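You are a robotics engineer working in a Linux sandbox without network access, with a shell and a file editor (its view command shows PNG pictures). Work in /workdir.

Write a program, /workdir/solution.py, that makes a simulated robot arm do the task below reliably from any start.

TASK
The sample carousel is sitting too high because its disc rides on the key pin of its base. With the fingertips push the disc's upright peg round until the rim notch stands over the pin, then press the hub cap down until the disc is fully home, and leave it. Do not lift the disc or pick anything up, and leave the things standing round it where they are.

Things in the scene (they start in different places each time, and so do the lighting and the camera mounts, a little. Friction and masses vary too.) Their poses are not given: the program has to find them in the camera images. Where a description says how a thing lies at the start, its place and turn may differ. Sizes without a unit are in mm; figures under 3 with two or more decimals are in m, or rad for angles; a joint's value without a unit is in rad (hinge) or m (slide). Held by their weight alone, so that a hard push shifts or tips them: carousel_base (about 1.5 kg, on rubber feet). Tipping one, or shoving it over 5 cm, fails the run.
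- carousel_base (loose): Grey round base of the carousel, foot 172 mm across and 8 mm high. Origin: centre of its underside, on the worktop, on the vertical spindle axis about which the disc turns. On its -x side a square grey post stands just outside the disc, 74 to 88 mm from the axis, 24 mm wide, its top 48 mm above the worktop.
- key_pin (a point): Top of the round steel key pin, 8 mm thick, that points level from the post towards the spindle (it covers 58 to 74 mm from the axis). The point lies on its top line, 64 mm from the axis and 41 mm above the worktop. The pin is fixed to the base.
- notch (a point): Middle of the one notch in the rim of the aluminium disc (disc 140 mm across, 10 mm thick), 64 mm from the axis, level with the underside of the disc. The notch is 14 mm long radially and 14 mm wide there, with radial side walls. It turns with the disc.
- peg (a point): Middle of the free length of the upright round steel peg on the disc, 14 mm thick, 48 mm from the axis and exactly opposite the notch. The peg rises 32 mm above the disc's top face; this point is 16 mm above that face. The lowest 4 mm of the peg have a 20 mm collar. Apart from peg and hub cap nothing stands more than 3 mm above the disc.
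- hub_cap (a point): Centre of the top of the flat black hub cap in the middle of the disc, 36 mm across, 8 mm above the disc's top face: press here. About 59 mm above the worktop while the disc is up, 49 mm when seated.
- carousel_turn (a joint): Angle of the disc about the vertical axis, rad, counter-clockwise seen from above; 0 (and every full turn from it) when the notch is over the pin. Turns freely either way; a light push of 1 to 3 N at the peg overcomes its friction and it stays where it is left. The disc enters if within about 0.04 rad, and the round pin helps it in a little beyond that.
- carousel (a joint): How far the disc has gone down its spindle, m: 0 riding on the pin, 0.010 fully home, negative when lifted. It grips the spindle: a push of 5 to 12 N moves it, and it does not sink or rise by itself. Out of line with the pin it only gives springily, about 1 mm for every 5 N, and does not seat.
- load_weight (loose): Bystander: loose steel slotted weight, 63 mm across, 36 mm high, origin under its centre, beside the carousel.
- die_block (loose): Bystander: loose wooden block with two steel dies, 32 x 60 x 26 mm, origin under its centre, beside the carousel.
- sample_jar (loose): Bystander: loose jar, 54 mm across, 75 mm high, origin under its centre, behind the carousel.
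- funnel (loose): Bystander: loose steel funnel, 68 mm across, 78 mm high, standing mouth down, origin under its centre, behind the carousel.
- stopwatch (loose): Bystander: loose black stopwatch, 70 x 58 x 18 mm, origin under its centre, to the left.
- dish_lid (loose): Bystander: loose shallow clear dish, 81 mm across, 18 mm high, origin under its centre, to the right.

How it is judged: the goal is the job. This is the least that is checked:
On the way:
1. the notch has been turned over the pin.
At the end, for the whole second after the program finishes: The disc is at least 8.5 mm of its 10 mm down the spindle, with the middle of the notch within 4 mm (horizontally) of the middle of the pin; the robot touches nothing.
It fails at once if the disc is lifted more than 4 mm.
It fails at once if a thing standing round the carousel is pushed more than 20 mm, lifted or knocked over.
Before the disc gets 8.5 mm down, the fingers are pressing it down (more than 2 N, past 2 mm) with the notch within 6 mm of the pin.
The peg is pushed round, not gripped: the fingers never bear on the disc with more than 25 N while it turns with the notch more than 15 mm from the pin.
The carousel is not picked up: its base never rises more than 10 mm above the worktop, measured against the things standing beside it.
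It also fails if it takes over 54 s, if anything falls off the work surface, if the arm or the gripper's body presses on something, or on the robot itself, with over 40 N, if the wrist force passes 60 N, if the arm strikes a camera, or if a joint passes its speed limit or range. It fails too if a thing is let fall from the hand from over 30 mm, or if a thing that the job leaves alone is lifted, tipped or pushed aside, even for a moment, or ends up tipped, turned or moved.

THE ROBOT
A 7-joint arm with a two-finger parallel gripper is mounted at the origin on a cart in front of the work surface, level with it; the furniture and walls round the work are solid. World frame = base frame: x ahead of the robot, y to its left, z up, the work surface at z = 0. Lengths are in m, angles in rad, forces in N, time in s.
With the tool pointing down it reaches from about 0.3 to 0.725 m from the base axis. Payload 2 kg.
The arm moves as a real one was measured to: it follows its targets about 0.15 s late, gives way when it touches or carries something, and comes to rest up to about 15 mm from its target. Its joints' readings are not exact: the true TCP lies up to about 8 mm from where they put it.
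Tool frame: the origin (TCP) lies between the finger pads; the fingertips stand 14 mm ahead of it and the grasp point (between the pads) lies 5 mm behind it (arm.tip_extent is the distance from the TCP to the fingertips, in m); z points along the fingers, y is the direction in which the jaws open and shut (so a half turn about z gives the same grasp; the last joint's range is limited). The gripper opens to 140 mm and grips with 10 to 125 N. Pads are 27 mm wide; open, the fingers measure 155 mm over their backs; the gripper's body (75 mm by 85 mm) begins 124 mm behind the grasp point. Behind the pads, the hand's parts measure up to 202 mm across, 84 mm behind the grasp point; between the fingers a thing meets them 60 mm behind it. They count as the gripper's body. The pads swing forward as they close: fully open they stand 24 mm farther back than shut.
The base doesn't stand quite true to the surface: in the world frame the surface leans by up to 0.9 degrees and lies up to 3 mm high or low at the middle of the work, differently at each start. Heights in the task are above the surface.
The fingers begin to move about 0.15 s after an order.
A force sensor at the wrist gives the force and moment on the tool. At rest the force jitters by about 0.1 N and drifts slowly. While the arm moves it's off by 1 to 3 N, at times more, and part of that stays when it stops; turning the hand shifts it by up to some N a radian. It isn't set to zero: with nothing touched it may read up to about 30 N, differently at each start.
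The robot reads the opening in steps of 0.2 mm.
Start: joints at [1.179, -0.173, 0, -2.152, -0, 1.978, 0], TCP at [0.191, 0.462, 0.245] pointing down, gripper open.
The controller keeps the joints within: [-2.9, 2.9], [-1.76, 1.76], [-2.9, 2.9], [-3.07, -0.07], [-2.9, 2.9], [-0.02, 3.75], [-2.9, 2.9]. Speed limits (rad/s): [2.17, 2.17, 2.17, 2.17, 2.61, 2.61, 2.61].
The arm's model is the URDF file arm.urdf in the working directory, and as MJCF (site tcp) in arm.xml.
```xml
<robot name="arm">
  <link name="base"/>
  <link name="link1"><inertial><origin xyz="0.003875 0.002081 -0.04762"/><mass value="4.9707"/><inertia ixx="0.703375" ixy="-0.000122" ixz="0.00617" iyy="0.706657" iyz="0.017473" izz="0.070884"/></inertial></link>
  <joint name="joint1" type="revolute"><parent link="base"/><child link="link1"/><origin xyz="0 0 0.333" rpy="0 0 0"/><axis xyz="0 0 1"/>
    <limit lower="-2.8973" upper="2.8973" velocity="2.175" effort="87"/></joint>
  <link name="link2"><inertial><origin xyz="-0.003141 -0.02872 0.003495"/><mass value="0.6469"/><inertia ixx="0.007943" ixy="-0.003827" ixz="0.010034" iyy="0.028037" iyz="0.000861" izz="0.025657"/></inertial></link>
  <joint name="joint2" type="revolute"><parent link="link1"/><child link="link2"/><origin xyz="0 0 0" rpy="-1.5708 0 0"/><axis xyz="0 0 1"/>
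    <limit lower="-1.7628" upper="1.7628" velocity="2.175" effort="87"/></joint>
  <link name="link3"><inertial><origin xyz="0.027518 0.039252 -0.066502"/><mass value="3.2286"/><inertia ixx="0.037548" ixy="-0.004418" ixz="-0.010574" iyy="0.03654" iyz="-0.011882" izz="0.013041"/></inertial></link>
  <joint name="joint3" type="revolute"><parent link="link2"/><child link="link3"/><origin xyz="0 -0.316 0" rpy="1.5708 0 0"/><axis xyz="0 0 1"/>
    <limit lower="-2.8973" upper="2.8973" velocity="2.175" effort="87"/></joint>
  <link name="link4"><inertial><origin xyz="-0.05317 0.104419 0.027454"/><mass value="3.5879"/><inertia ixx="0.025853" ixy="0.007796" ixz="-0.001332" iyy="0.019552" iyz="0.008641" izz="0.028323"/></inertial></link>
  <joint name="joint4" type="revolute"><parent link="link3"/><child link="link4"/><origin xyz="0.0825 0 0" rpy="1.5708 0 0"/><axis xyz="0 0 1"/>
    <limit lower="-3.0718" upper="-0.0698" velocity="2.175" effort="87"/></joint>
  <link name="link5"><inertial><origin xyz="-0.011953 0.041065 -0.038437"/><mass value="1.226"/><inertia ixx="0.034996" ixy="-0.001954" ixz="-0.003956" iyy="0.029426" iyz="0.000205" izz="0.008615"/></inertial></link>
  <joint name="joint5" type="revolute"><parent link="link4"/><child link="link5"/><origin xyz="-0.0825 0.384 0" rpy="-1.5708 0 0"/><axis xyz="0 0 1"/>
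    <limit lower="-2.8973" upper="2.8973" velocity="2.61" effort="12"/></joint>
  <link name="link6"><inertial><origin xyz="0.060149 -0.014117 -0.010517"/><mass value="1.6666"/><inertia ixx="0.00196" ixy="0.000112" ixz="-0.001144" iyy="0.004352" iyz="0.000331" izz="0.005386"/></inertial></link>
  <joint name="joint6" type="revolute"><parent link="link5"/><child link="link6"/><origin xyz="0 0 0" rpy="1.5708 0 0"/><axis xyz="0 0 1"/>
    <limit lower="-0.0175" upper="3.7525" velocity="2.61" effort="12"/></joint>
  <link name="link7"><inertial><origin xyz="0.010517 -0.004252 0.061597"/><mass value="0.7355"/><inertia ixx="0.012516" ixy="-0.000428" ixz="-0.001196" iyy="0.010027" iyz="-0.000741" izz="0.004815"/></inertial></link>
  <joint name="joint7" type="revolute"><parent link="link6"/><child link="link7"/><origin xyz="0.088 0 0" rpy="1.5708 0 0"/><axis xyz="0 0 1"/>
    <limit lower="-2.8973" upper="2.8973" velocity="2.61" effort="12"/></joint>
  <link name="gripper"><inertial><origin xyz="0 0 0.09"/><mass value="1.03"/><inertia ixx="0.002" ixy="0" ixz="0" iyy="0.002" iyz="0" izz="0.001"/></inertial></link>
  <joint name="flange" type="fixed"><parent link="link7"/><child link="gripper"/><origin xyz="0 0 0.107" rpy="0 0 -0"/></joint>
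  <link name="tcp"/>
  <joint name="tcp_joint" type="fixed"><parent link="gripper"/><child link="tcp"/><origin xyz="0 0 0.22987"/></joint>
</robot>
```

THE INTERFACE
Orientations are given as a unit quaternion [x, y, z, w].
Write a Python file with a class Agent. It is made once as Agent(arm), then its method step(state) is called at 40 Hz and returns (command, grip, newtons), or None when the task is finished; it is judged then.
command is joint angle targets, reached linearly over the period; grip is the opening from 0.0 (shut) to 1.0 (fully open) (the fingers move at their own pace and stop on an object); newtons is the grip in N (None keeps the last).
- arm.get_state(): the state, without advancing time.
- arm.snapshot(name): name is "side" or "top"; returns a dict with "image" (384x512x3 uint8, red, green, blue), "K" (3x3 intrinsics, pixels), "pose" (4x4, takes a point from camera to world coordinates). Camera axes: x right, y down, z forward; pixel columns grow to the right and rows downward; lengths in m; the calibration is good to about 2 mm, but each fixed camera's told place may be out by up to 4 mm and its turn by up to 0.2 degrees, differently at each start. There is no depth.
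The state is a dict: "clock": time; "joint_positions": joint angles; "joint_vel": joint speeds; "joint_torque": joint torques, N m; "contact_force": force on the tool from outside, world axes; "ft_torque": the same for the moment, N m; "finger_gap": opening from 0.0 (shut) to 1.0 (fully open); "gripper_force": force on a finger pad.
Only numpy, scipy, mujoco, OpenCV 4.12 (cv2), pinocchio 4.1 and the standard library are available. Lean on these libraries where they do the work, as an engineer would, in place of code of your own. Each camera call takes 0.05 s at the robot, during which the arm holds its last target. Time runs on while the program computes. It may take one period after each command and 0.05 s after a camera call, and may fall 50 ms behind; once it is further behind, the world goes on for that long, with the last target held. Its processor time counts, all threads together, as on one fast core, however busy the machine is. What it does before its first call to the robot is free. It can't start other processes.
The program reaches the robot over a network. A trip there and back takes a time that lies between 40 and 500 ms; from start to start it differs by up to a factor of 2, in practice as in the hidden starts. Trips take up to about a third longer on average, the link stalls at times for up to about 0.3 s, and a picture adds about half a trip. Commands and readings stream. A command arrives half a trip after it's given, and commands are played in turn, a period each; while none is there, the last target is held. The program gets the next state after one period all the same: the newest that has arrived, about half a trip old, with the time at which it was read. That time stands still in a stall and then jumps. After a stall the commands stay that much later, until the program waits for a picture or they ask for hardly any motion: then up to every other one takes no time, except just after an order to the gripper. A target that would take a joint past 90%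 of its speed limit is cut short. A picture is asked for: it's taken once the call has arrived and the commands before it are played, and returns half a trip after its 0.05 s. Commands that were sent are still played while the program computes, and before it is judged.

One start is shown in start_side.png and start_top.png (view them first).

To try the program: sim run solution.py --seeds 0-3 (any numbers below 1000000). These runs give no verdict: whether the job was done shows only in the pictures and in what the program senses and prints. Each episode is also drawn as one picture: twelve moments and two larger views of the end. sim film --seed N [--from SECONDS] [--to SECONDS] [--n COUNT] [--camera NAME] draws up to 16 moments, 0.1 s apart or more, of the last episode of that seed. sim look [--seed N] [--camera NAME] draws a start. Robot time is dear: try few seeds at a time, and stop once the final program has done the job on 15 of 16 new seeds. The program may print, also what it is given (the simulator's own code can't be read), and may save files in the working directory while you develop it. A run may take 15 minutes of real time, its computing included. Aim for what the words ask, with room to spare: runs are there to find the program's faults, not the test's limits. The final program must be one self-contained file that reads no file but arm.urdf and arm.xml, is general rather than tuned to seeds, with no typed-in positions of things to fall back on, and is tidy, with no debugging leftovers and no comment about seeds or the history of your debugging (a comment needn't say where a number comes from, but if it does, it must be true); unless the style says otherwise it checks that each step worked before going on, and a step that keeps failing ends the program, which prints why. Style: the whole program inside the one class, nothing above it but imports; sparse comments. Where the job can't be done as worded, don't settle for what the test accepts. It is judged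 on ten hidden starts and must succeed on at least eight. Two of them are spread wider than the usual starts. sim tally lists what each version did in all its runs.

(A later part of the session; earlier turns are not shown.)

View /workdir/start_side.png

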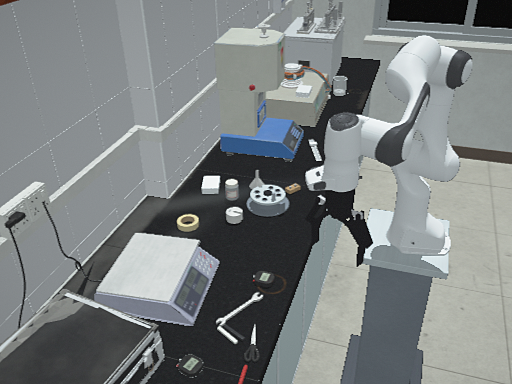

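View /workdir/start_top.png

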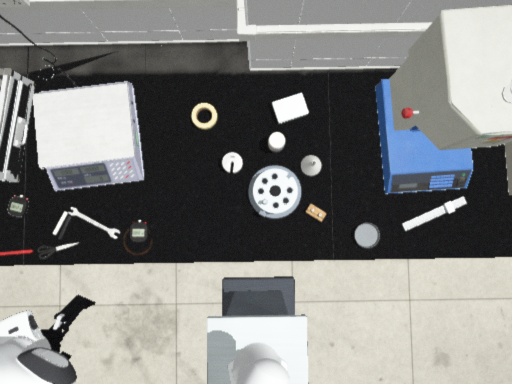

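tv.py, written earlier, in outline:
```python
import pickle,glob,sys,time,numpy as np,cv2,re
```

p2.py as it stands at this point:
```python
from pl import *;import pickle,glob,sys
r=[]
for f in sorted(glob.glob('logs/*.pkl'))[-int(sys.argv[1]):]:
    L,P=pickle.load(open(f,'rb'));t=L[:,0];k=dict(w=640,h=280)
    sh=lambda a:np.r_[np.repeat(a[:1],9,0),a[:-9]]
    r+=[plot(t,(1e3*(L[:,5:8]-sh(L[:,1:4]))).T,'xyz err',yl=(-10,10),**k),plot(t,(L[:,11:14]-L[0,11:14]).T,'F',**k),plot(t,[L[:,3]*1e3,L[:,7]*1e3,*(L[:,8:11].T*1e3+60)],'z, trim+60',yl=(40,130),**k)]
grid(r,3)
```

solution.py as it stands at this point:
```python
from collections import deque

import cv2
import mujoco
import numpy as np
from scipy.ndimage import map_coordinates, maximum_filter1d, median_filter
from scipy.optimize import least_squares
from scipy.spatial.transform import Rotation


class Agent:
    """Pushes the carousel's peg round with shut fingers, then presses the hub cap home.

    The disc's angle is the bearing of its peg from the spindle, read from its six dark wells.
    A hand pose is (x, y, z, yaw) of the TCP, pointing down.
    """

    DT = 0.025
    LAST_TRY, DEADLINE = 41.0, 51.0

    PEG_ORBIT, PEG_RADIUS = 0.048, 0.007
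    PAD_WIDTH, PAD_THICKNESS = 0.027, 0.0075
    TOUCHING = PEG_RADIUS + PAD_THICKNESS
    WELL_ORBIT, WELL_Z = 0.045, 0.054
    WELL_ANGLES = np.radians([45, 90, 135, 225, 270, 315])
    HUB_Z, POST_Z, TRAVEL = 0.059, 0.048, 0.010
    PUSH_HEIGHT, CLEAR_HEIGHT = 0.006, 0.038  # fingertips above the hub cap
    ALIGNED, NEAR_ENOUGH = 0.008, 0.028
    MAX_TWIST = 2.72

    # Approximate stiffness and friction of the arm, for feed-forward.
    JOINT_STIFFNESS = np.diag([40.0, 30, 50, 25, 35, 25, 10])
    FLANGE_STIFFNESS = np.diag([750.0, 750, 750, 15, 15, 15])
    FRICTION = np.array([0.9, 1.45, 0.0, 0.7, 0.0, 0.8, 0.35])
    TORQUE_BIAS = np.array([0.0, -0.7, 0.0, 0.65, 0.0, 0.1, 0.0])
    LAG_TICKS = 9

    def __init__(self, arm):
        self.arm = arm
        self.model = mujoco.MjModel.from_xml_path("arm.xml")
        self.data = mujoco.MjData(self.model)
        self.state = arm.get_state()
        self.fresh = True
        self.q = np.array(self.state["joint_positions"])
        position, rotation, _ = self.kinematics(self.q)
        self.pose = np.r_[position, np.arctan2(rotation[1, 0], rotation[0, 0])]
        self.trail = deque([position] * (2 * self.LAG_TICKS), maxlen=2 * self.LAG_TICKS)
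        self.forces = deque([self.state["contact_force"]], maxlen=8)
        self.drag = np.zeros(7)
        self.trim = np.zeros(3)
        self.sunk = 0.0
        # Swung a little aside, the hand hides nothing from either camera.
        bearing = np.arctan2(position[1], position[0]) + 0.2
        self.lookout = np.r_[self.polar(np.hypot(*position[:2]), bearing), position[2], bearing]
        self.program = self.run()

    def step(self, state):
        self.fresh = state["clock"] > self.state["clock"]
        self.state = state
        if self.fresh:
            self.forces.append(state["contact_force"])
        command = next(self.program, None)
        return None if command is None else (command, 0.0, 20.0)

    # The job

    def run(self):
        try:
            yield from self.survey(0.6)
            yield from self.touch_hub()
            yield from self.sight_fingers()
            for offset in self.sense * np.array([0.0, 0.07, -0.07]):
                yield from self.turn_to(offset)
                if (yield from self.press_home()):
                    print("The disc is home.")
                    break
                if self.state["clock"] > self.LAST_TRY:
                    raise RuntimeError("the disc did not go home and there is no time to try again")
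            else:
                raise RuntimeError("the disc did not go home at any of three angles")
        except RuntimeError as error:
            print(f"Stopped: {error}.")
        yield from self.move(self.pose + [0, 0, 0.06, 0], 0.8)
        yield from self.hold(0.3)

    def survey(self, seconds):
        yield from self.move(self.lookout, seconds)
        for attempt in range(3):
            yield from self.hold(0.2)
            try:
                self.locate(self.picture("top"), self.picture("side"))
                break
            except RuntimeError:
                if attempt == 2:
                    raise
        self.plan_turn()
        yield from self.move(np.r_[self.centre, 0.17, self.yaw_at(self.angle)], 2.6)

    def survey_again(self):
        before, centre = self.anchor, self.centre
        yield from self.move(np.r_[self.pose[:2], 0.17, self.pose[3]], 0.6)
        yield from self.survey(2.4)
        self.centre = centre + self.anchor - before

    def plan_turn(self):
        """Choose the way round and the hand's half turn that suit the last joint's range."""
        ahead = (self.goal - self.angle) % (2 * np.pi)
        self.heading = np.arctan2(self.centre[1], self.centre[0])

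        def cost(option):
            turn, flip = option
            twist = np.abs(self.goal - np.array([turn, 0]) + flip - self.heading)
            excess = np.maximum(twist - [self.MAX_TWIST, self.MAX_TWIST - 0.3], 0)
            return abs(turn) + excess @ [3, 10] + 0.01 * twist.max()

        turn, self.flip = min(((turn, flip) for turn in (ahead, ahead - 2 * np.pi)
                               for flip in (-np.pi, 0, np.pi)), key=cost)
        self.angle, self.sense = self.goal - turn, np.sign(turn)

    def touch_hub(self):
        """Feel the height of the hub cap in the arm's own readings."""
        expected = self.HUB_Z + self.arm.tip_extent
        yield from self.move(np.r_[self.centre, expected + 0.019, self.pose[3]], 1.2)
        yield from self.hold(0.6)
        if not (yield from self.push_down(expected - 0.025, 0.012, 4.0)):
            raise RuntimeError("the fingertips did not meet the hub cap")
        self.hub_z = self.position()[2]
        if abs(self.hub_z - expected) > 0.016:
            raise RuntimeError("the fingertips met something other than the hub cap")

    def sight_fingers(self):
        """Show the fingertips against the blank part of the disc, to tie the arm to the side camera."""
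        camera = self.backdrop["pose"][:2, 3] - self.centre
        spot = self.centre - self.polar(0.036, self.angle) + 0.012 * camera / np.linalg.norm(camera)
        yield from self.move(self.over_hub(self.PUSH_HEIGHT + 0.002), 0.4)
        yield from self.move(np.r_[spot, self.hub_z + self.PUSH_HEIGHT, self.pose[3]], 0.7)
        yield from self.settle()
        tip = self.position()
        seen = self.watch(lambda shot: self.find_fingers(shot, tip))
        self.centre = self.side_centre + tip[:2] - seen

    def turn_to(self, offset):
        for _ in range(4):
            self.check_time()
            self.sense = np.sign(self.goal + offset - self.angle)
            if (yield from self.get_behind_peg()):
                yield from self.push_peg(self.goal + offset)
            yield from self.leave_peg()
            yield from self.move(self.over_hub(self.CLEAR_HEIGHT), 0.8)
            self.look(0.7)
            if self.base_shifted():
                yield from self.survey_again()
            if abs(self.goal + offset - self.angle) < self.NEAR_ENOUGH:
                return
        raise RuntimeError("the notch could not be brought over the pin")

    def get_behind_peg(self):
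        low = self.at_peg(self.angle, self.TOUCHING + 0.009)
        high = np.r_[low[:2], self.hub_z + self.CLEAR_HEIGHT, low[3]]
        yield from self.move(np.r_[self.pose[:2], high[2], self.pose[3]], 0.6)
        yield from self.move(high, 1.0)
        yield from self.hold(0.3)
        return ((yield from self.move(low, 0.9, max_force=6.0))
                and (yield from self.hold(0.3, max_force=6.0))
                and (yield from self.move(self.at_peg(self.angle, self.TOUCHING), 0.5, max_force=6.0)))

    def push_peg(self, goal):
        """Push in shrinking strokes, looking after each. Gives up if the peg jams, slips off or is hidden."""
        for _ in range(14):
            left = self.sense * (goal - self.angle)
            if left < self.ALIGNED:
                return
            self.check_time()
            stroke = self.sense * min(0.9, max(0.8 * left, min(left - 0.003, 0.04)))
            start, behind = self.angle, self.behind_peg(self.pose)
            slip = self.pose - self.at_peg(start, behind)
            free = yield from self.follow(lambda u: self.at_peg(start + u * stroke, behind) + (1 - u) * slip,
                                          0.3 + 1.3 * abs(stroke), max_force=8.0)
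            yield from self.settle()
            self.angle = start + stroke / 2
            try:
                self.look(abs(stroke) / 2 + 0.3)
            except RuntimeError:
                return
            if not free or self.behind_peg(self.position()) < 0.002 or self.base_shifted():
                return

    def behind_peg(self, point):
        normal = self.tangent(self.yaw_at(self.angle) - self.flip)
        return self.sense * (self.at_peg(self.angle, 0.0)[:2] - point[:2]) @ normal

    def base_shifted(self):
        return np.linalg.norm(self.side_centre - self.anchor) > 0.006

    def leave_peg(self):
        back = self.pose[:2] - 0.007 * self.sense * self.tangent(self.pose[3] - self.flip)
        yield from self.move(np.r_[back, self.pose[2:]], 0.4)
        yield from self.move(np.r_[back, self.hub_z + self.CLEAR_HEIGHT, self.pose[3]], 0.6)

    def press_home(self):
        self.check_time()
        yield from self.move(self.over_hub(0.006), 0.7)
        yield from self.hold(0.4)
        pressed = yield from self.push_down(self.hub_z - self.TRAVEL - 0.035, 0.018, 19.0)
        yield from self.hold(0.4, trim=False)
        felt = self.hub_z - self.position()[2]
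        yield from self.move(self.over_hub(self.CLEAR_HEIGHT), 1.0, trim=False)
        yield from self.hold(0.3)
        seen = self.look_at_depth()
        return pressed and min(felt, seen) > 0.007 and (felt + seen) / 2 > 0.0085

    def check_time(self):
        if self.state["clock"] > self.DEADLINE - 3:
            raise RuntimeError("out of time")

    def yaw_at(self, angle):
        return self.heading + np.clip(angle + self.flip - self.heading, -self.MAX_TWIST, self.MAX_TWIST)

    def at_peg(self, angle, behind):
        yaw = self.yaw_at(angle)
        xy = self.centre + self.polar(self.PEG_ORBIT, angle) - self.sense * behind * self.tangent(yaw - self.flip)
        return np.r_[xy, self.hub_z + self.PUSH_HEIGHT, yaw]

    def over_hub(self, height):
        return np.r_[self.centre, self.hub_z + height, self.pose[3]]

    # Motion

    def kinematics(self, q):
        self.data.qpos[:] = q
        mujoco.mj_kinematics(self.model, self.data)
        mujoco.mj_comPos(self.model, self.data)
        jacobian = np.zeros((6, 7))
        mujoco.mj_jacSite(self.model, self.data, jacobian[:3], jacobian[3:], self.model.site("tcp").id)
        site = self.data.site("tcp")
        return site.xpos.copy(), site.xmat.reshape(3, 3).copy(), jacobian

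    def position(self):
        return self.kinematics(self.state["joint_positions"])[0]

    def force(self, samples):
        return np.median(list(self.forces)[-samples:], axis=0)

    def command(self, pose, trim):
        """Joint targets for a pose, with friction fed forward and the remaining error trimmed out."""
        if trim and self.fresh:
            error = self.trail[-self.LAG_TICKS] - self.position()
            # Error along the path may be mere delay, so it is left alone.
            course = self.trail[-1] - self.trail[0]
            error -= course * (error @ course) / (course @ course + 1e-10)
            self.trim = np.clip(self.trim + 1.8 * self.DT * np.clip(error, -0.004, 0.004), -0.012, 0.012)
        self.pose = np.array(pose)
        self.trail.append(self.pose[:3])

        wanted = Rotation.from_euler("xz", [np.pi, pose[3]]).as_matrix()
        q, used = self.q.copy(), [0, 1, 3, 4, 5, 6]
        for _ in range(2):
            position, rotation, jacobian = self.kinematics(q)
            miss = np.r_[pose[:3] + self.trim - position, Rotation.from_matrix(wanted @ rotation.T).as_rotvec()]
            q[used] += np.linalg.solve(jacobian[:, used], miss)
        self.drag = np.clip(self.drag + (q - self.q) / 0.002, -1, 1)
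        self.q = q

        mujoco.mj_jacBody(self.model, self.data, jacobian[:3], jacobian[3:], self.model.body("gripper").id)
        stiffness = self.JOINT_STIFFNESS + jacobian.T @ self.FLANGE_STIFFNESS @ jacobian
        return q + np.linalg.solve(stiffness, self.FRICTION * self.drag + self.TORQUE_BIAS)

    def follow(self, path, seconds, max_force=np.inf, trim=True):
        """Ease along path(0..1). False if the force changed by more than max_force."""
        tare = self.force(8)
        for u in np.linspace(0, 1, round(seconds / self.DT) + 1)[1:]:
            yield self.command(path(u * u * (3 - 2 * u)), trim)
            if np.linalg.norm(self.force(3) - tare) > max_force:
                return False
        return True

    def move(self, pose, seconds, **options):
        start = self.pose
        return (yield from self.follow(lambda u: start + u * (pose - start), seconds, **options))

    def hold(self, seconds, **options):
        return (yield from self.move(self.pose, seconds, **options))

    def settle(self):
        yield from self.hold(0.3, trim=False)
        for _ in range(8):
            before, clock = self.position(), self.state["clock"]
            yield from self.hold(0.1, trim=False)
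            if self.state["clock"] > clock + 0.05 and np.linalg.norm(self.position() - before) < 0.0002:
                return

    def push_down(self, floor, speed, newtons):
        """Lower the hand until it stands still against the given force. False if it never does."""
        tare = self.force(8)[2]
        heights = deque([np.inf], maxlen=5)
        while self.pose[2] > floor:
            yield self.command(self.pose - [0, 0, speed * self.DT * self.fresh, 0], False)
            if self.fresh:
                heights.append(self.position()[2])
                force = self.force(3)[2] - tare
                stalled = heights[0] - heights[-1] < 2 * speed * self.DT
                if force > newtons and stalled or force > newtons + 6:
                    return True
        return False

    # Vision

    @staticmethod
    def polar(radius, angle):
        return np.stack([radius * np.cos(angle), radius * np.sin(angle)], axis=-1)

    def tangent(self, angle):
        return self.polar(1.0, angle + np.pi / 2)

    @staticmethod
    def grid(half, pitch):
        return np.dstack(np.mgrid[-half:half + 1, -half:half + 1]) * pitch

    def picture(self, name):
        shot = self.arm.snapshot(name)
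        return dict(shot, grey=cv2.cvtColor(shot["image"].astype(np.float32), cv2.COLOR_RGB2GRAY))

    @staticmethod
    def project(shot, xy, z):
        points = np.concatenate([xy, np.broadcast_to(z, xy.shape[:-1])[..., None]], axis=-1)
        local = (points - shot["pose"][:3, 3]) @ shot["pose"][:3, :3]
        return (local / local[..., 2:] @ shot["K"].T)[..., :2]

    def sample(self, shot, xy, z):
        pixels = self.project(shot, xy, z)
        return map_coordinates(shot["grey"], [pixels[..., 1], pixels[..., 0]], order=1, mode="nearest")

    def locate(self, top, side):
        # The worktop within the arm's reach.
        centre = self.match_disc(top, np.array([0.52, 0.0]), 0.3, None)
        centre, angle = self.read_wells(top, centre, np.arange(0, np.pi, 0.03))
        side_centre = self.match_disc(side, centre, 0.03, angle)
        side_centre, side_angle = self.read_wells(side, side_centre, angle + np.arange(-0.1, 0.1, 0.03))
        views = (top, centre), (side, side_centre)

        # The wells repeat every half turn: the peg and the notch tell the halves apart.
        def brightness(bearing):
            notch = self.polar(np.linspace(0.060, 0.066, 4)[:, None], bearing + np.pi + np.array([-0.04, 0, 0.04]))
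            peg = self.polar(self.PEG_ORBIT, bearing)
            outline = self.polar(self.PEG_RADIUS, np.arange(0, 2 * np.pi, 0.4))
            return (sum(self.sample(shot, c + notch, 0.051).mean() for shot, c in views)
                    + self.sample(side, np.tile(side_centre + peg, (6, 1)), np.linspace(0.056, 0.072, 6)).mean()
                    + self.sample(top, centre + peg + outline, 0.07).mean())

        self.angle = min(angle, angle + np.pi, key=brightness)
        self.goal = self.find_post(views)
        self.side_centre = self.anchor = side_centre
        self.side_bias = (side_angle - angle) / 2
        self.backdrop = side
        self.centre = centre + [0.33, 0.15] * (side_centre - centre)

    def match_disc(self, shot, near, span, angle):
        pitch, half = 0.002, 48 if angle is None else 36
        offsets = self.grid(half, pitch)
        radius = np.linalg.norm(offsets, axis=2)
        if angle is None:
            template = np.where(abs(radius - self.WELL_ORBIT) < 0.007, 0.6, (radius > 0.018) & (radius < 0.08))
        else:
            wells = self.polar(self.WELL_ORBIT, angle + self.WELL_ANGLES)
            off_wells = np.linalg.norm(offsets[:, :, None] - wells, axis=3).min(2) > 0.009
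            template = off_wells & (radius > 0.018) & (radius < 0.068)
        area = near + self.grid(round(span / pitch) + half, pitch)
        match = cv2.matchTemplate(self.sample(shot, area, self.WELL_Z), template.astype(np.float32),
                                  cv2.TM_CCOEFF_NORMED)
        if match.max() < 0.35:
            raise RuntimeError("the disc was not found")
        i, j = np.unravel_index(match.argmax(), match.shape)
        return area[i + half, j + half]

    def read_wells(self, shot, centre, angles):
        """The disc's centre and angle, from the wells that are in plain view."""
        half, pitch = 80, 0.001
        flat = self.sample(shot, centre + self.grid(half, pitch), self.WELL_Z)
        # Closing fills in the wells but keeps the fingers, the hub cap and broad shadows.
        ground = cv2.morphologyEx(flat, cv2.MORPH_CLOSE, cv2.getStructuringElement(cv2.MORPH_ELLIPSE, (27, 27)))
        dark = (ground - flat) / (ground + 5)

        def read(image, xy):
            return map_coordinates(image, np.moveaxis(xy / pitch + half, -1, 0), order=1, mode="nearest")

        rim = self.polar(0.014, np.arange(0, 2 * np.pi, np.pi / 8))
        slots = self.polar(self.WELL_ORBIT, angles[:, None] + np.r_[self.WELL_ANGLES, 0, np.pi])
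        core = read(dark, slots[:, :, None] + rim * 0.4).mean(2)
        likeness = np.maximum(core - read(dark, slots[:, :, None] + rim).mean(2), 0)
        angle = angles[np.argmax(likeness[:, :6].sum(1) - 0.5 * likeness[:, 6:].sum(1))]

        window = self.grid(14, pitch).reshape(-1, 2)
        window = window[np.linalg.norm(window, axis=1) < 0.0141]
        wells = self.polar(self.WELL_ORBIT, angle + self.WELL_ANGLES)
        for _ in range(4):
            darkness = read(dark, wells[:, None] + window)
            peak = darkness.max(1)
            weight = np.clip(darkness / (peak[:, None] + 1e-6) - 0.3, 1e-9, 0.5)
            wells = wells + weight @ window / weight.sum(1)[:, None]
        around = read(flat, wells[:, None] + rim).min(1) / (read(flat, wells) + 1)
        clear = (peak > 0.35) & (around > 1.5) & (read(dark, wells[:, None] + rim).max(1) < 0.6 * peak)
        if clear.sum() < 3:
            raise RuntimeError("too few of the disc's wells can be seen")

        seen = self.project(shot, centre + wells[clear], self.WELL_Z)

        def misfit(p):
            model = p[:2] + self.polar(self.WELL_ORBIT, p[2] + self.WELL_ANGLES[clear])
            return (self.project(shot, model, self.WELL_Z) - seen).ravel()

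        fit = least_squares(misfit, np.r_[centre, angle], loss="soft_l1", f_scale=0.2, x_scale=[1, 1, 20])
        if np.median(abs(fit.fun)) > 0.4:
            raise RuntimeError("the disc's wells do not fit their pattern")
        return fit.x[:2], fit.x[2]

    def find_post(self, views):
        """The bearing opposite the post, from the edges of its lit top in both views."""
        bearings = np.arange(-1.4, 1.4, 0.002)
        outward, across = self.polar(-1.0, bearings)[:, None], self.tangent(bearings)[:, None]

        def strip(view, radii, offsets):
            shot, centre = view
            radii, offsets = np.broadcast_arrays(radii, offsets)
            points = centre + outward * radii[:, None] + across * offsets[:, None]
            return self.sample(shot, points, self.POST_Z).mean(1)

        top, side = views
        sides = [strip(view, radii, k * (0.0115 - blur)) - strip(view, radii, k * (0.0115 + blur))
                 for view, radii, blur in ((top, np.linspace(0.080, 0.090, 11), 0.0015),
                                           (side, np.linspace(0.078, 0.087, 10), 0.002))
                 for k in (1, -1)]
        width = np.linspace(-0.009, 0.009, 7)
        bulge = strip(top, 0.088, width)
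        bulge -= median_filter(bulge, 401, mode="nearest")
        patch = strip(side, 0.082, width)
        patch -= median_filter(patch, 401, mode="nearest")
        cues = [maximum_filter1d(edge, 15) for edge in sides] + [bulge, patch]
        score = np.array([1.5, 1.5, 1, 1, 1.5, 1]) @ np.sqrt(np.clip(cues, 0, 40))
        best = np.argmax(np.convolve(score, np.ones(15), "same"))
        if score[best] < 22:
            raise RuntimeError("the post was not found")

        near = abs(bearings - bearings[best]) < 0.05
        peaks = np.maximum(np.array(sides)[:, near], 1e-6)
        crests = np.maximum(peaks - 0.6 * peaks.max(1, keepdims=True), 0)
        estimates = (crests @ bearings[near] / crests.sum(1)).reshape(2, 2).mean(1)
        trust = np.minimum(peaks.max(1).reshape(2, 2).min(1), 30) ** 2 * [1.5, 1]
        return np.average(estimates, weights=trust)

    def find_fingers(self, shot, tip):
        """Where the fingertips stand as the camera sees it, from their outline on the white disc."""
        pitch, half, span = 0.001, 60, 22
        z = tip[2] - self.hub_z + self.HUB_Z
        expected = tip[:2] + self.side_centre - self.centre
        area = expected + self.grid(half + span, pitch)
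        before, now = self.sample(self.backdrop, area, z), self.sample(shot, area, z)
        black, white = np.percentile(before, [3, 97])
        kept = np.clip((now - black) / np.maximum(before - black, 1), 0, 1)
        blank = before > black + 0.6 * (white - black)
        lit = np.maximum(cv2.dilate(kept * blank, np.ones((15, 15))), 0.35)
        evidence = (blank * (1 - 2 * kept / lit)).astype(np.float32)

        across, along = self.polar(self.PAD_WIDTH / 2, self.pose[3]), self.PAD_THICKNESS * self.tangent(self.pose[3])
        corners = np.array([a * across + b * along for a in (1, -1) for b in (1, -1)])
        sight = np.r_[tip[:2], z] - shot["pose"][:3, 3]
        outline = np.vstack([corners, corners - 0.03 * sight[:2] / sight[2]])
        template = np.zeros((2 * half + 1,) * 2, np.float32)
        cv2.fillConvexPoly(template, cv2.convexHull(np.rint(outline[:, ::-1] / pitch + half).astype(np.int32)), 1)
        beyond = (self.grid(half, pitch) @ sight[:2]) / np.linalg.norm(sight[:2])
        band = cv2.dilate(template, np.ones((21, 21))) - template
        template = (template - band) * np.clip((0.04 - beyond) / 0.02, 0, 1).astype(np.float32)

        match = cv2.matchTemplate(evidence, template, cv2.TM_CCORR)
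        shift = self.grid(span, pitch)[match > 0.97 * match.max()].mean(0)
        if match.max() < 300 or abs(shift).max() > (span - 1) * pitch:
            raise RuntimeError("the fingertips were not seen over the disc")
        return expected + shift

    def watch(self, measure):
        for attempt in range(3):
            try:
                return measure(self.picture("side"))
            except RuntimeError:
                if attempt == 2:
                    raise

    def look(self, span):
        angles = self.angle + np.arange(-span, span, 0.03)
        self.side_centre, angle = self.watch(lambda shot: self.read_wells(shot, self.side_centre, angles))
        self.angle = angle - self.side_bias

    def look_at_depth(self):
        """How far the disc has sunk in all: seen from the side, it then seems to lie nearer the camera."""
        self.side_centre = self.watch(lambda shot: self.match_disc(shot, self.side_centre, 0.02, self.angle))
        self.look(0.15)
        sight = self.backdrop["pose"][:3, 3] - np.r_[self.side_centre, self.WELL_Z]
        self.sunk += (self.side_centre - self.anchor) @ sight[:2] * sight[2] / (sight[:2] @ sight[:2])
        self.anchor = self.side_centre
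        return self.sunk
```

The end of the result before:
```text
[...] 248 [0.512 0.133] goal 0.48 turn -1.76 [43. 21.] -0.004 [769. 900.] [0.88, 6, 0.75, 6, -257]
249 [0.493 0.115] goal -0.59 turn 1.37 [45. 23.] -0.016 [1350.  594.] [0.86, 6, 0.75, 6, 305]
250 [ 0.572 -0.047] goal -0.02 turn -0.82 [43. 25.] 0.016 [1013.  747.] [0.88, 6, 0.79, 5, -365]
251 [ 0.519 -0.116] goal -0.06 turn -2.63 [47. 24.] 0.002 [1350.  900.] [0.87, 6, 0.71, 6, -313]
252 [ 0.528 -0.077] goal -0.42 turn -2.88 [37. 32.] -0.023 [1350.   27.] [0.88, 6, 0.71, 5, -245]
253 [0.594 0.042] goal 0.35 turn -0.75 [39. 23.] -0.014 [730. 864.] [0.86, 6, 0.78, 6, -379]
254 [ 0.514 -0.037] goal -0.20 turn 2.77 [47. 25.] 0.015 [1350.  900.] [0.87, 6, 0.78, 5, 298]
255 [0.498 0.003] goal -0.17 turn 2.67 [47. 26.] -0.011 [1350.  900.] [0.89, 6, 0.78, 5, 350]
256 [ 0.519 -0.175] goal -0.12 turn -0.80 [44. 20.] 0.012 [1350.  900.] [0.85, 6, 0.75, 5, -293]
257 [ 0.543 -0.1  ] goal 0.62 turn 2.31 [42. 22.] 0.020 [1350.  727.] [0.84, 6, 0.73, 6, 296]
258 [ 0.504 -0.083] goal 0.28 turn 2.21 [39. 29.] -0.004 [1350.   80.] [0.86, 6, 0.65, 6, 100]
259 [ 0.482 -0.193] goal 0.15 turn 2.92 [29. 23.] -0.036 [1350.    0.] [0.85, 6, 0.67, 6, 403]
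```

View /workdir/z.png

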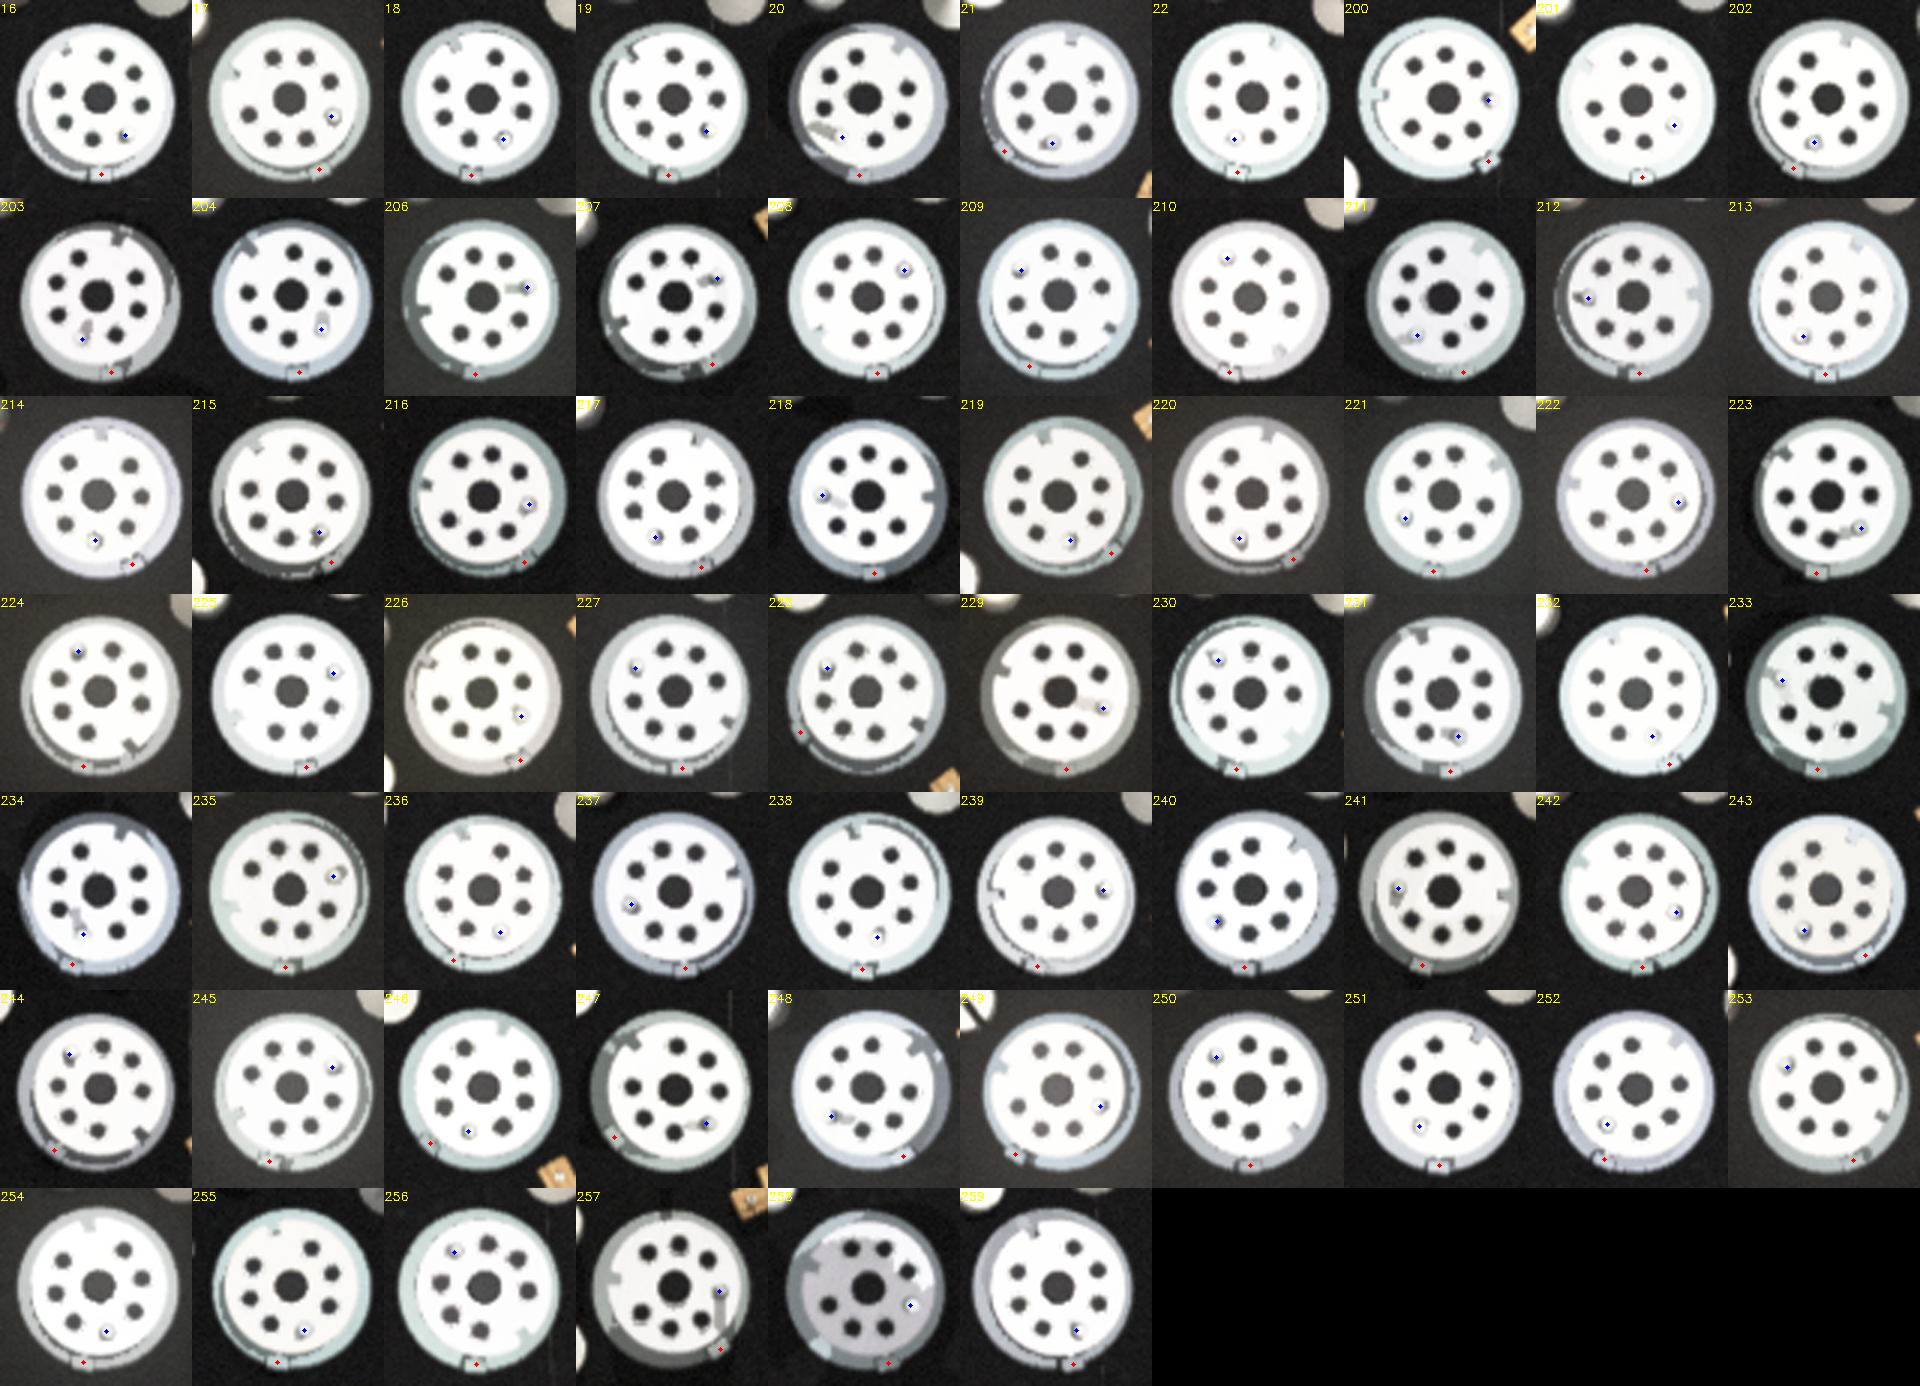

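```bash
cd /workdir; cat > p8.py <<'E'
import tv;src=open('p7.py').read();exec(src[:src.index('ims=[]')])
exec(tv.src.replace("        best = np.argmax(np.conv","        self.cues=np.array(cues);self.b=bearings\n        best = np.argmax(np.conv"),tv.__dict__)
C=[]
for s in [*range(0,23),*range(200,260)]:
    a=tv.new()
    if s<16:d=pickle.load(open(f'data/s{s}.pkl','rb'));t,sd=G(d['top'][0]),G(d['side'][0])
    else:t,sd=shot('top',s),shot('side',s)
    try:a.locate(t,sd)
    except RuntimeError:continue
    C.append((s,a.cues,abs(a.b-a.goal)))
for w in([1.5,1.5,1,1,1.5,1],[2,2,1,1,1.5,.5],[2,2,.7,.7,2,.7],[2,2,.7,.7,1,1],[2,2,.5,.5,1.5,.5],[2,2,1,1,2,0],[2,2,.5,.5,2,1]):
  for cap in(30,40):
    m=[]
    for s,c,d in C:
        sc=np.convolve(np.array(w)@np.sqrt(np.clip(c,0,cap)),np.ones(15)/15,'same');m.append((round(sc[d>.12].max()/sc[d<.04].max(),2),s,round(sc[d<.04].max())))
    print(w,cap,[(float(a),b) for a,b,c in sorted(m)[::-1][:5]],min(x[2] for x in m))
E
python3 p8.py
cat solution.py tail.py > dev.py; sim run dev.py --seeds 23,205 | grep -v drawn
cat solution.py tail.py - > dev2.py <<'E'
B2=Agent
class Agent(B2):
    def find_post(s,v): return super().find_post(v)+0.10
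E
sim run dev2.py --seeds 4,13 | grep -v drawn;python3 p2.py 4
```

View /workdir/z.png

```text
[1.5, 1.5, 1, 1, 1.5, 1] 30 [(0.92, 236), (0.87, 252), (0.85, 259), (0.84, 202), (0.83, 209)] 25
[1.5, 1.5, 1, 1, 1.5, 1] 40 [(0.92, 236), (0.86, 209), (0.82, 252), (0.81, 244), (0.8, 259)] 27
[2, 2, 1, 1, 1.5, 0.5] 30 [(0.85, 236), (0.83, 252), (0.8, 258), (0.8, 209), (0.79, 212)] 28
[2, 2, 1, 1, 1.5, 0.5] 40 [(0.86, 236), (0.8, 209), (0.78, 258), (0.78, 252), (0.77, 244)] 28
[2, 2, 0.7, 0.7, 2, 0.7] 30 [(0.83, 258), (0.81, 252), (0.81, 236), (0.77, 244), (0.77, 212)] 26
[2, 2, 0.7, 0.7, 2, 0.7] 40 [(0.81, 236), (0.8, 258), (0.77, 244), (0.75, 252), (0.74, 212)] 26
[2, 2, 0.7, 0.7, 1, 1] 30 [(0.85, 236), (0.84, 252), (0.81, 212), (0.81, 209), (0.8, 258)] 27
[2, 2, 0.7, 0.7, 1, 1] 40 [(0.85, 236), (0.84, 209), (0.79, 258), (0.78, 252), (0.78, 244)] 28
[2, 2, 0.5, 0.5, 1.5, 0.5] 30 [(0.86, 258), (0.79, 252), (0.78, 207), (0.77, 244), (0.77, 236)] 23
[2, 2, 0.5, 0.5, 1.5, 0.5] 40 [(0.84, 258), (0.77, 244), (0.77, 236), (0.75, 212), (0.75, 209)] 23
[2, 2, 1, 1, 2, 0] 30 [(0.83, 258), (0.81, 252), (0.81, 236), (0.8, 209), (0.78, 244)] 25
[2, 2, 1, 1, 2, 0] 40 [(0.81, 236), (0.8, 258), (0.8, 209), (0.79, 244), (0.75, 252)] 25
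[2, 2, 0.5, 0.5, 2, 1] 30 [(0.84, 258), (0.8, 252), (0.79, 236), (0.78, 244), (0.77, 212)] 25
[2, 2, 0.5, 0.5, 2, 1] 40 [(0.81, 258), (0.79, 236), (0.77, 244), (0.75, 252), (0.75, 212)] 26
seed 23: ran (31.05 s)
  peaks (forces smoothed over 0.04 s; joint_speed as a share of its limit): {'wrist_N': 19.66, 'joint_speed': 0.54}
  printed:
      0.8 centre [ 0.496 -0.041] goal -0.556 turn 2.38 flip 0.0 bias 0.004
      6.8 push_down True z 0.0789
      8.5 fingers [-1.6  4.3] delta [ 1.2 -1.6]
     14.1 left 1.538 behind 13.3 shift [ 0.2 -0.1]
     16.1 left 0.581 behind 13.9 shift [ 0.2 -0.3]
     17.5 left 0.095 behind 14.3 shift [0.1 0. ]
     18.4 left 0.020 behind 14.5 shift [0.1 0.1]
     19.2 left 0.014 behind 14.3 shift [0.1 0. ]
     20.1 left 0.003 behind 14.3 shift [ 0.1 -0.3]
     22.0 left 0.002 behind 1.3 shift [ 0.1 -0.5]
     25.0 push_down True z 0.0684
     26.7 left 0.002 behind 0.5 shift [-4.2 14.6]
     26.7 seen depth 0.0100 felt 0.0105 left 0.002
    The disc is home.
     28.0 END
     29.5 TOP left -0.001 shift [-0.5  0.4]
seed 205: ran (32.52 s)
  peaks (forces smoothed over 0.04 s; joint_speed as a share of its limit): {'wrist_N': 20.71, 'joint_speed': 0.69}
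  printed:
      0.8 centre [ 0.48  -0.089] goal 0.041 turn -2.74 flip 0.0 bias 0.000
      7.2 push_down True z 0.0758
      8.9 fingers [ 0.8 11.2] delta [ 1. -2.]
     14.5 left 1.876 behind 13.6 shift [0.3 0.3]
     16.6 left 1.012 behind 11.1 shift [0.3 0.4]
     18.5 left 0.165 behind 10.9 shift [0.3 0.6]
     19.6 left 0.030 behind 10.8 shift [0.6 0.3]
     20.4 left 0.014 behind 10.7 shift [0.5 0.3]
     21.3 left -0.003 behind 10.9 shift [0.4 0.2]
     23.2 left -0.003 behind 1.8 shift [0.4 0.1]
     26.4 push_down True z 0.0652
     28.1 left -0.002 behind -0.3 shift [-3.6 15.3]
     28.1 seen depth 0.0101 felt 0.0106 left -0.002
    The disc is home.
     29.4 END
     30.9 TOP left -0.003 shift [-0.2  0.8]
2 run
seed 4: stopped at 54.00 s: out of time (54.0 s)
  peaks (forces smoothed over 0.04 s; joint_speed as a share of its limit): {'wrist_N': 21.87, 'joint_speed': 0.42}
  printed:
      0.8 centre [0.53  0.064] goal 0.042 turn 1.15 flip 0.0 bias 0.007
      6.9 push_down True z 0.0794
      8.5 fingers [-2.3  5.1] delta [ 5.1 -2.6]
     14.1 left 0.210 behind 16.6 shift [-0.  -0.3]
     15.2 left 0.035 behind 16.7 shift [ 0.  -0.5]
     16.0 left 0.018 behind 16.6 shift [-0.  -0.6]
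     16.9 left 0.003 behind 16.7 shift [-0.  -0.4]
     18.8 left -0.002 behind 1.7 shift [-0.3 -0.3]
     21.7 push_down True z 0.0773
     23.4 left 0.010 behind -0.6 shift [-1.2  2.6]
     23.4 seen depth 0.0020 felt 0.0026 left 0.010
     28.0 left 0.010 behind 16.0 shift [ 0.3 -0.1]
     28.9 left -0.015 behind 13.4 shift [-0.1  2.6]
     29.7 left -0.024 behind 11.4 shift [-0.5  4.2]
     30.6 left -0.040 behind 10.1 shift [-0.8  5.8]
     31.4 left -0.050 behind 9.3 shift [-1.   6.5]
     33.4 left -0.059 behind 0.9 shift [-1.4  6.7]
     36.7 centre [0.529 0.071] goal 0.115 turn 0.02 flip 0.0 bias 0.005
     43.9 left 0.022 behind 16.3 shift [ 0.4 -0.6]
     44.8 left 0.004 behind 15.0 shift [-0.3  0.6]
     45.7 left -0.008 behind 13.3 shift [-0.6  2.4]
     46.6 left -0.028 behind 11.6 shift [-1.2  4.1]
     47.5 left -0.033 behind 9.8 shift [-1.8  5.3]
     48.4 left -0.048 behind 8.9 shift [-2.   6.6]
     50.3 left -0.052 behind 0.3 shift [-2.3  6.5]
     53.6 centre [0.526 0.078] goal 0.181 turn 0.02 flip 0.0 bias 0.004
seed 13: ran (41.85 s)
  peaks (forces smoothed over 0.04 s; joint_speed as a share of its limit): {'wrist_N': 21.97, 'joint_speed': 0.39}
  printed:
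      0.8 centre [0.53  0.057] goal -0.019 turn -0.85 flip 0.0 bias 0.001
      7.0 push_down True z 0.0770
      8.5 fingers [-6.4 -0.4] delta [ 2.4 -0.4]
     13.8 left 0.245 behind 10.6 shift [ 0.2 -0.1]
     14.9 left 0.037 behind 10.8 shift [0.3 0. ]
     15.8 left 0.015 behind 10.7 shift [0.3 0.2]
     16.6 left 0.002 behind 10.7 shift [0.3 0.1]
     18.6 left 0.000 behind 1.6 shift [0.1 0.3]
     21.4 push_down True z 0.0751
     23.1 left 0.009 behind -0.1 shift [-0.4  2.7]
     23.1 seen depth 0.0019 felt 0.0023 left 0.009
     27.9 left -0.000 behind 11.5 shift [-0.3 -0. ]
     28.8 left -0.039 behind 11.0 shift [-0.5 -0.1]
     29.7 left -0.043 behind 11.0 shift [-0.4 -0.2]
     30.6 left -0.063 behind 11.0 shift [-0.5 -0.2]
     32.5 left -0.061 behind 1.6 shift [-0.5 -0.1]
     35.5 push_down True z 0.0665
     37.2 left -0.056 behind 0.2 shift [-3.7 10.8]
     37.2 seen depth 0.0102 felt 0.0105 left -0.056
    The disc is home.
     38.6 END
     40.1 TOP left -0.064 shift [-0.5 -0.5]
2 run
```

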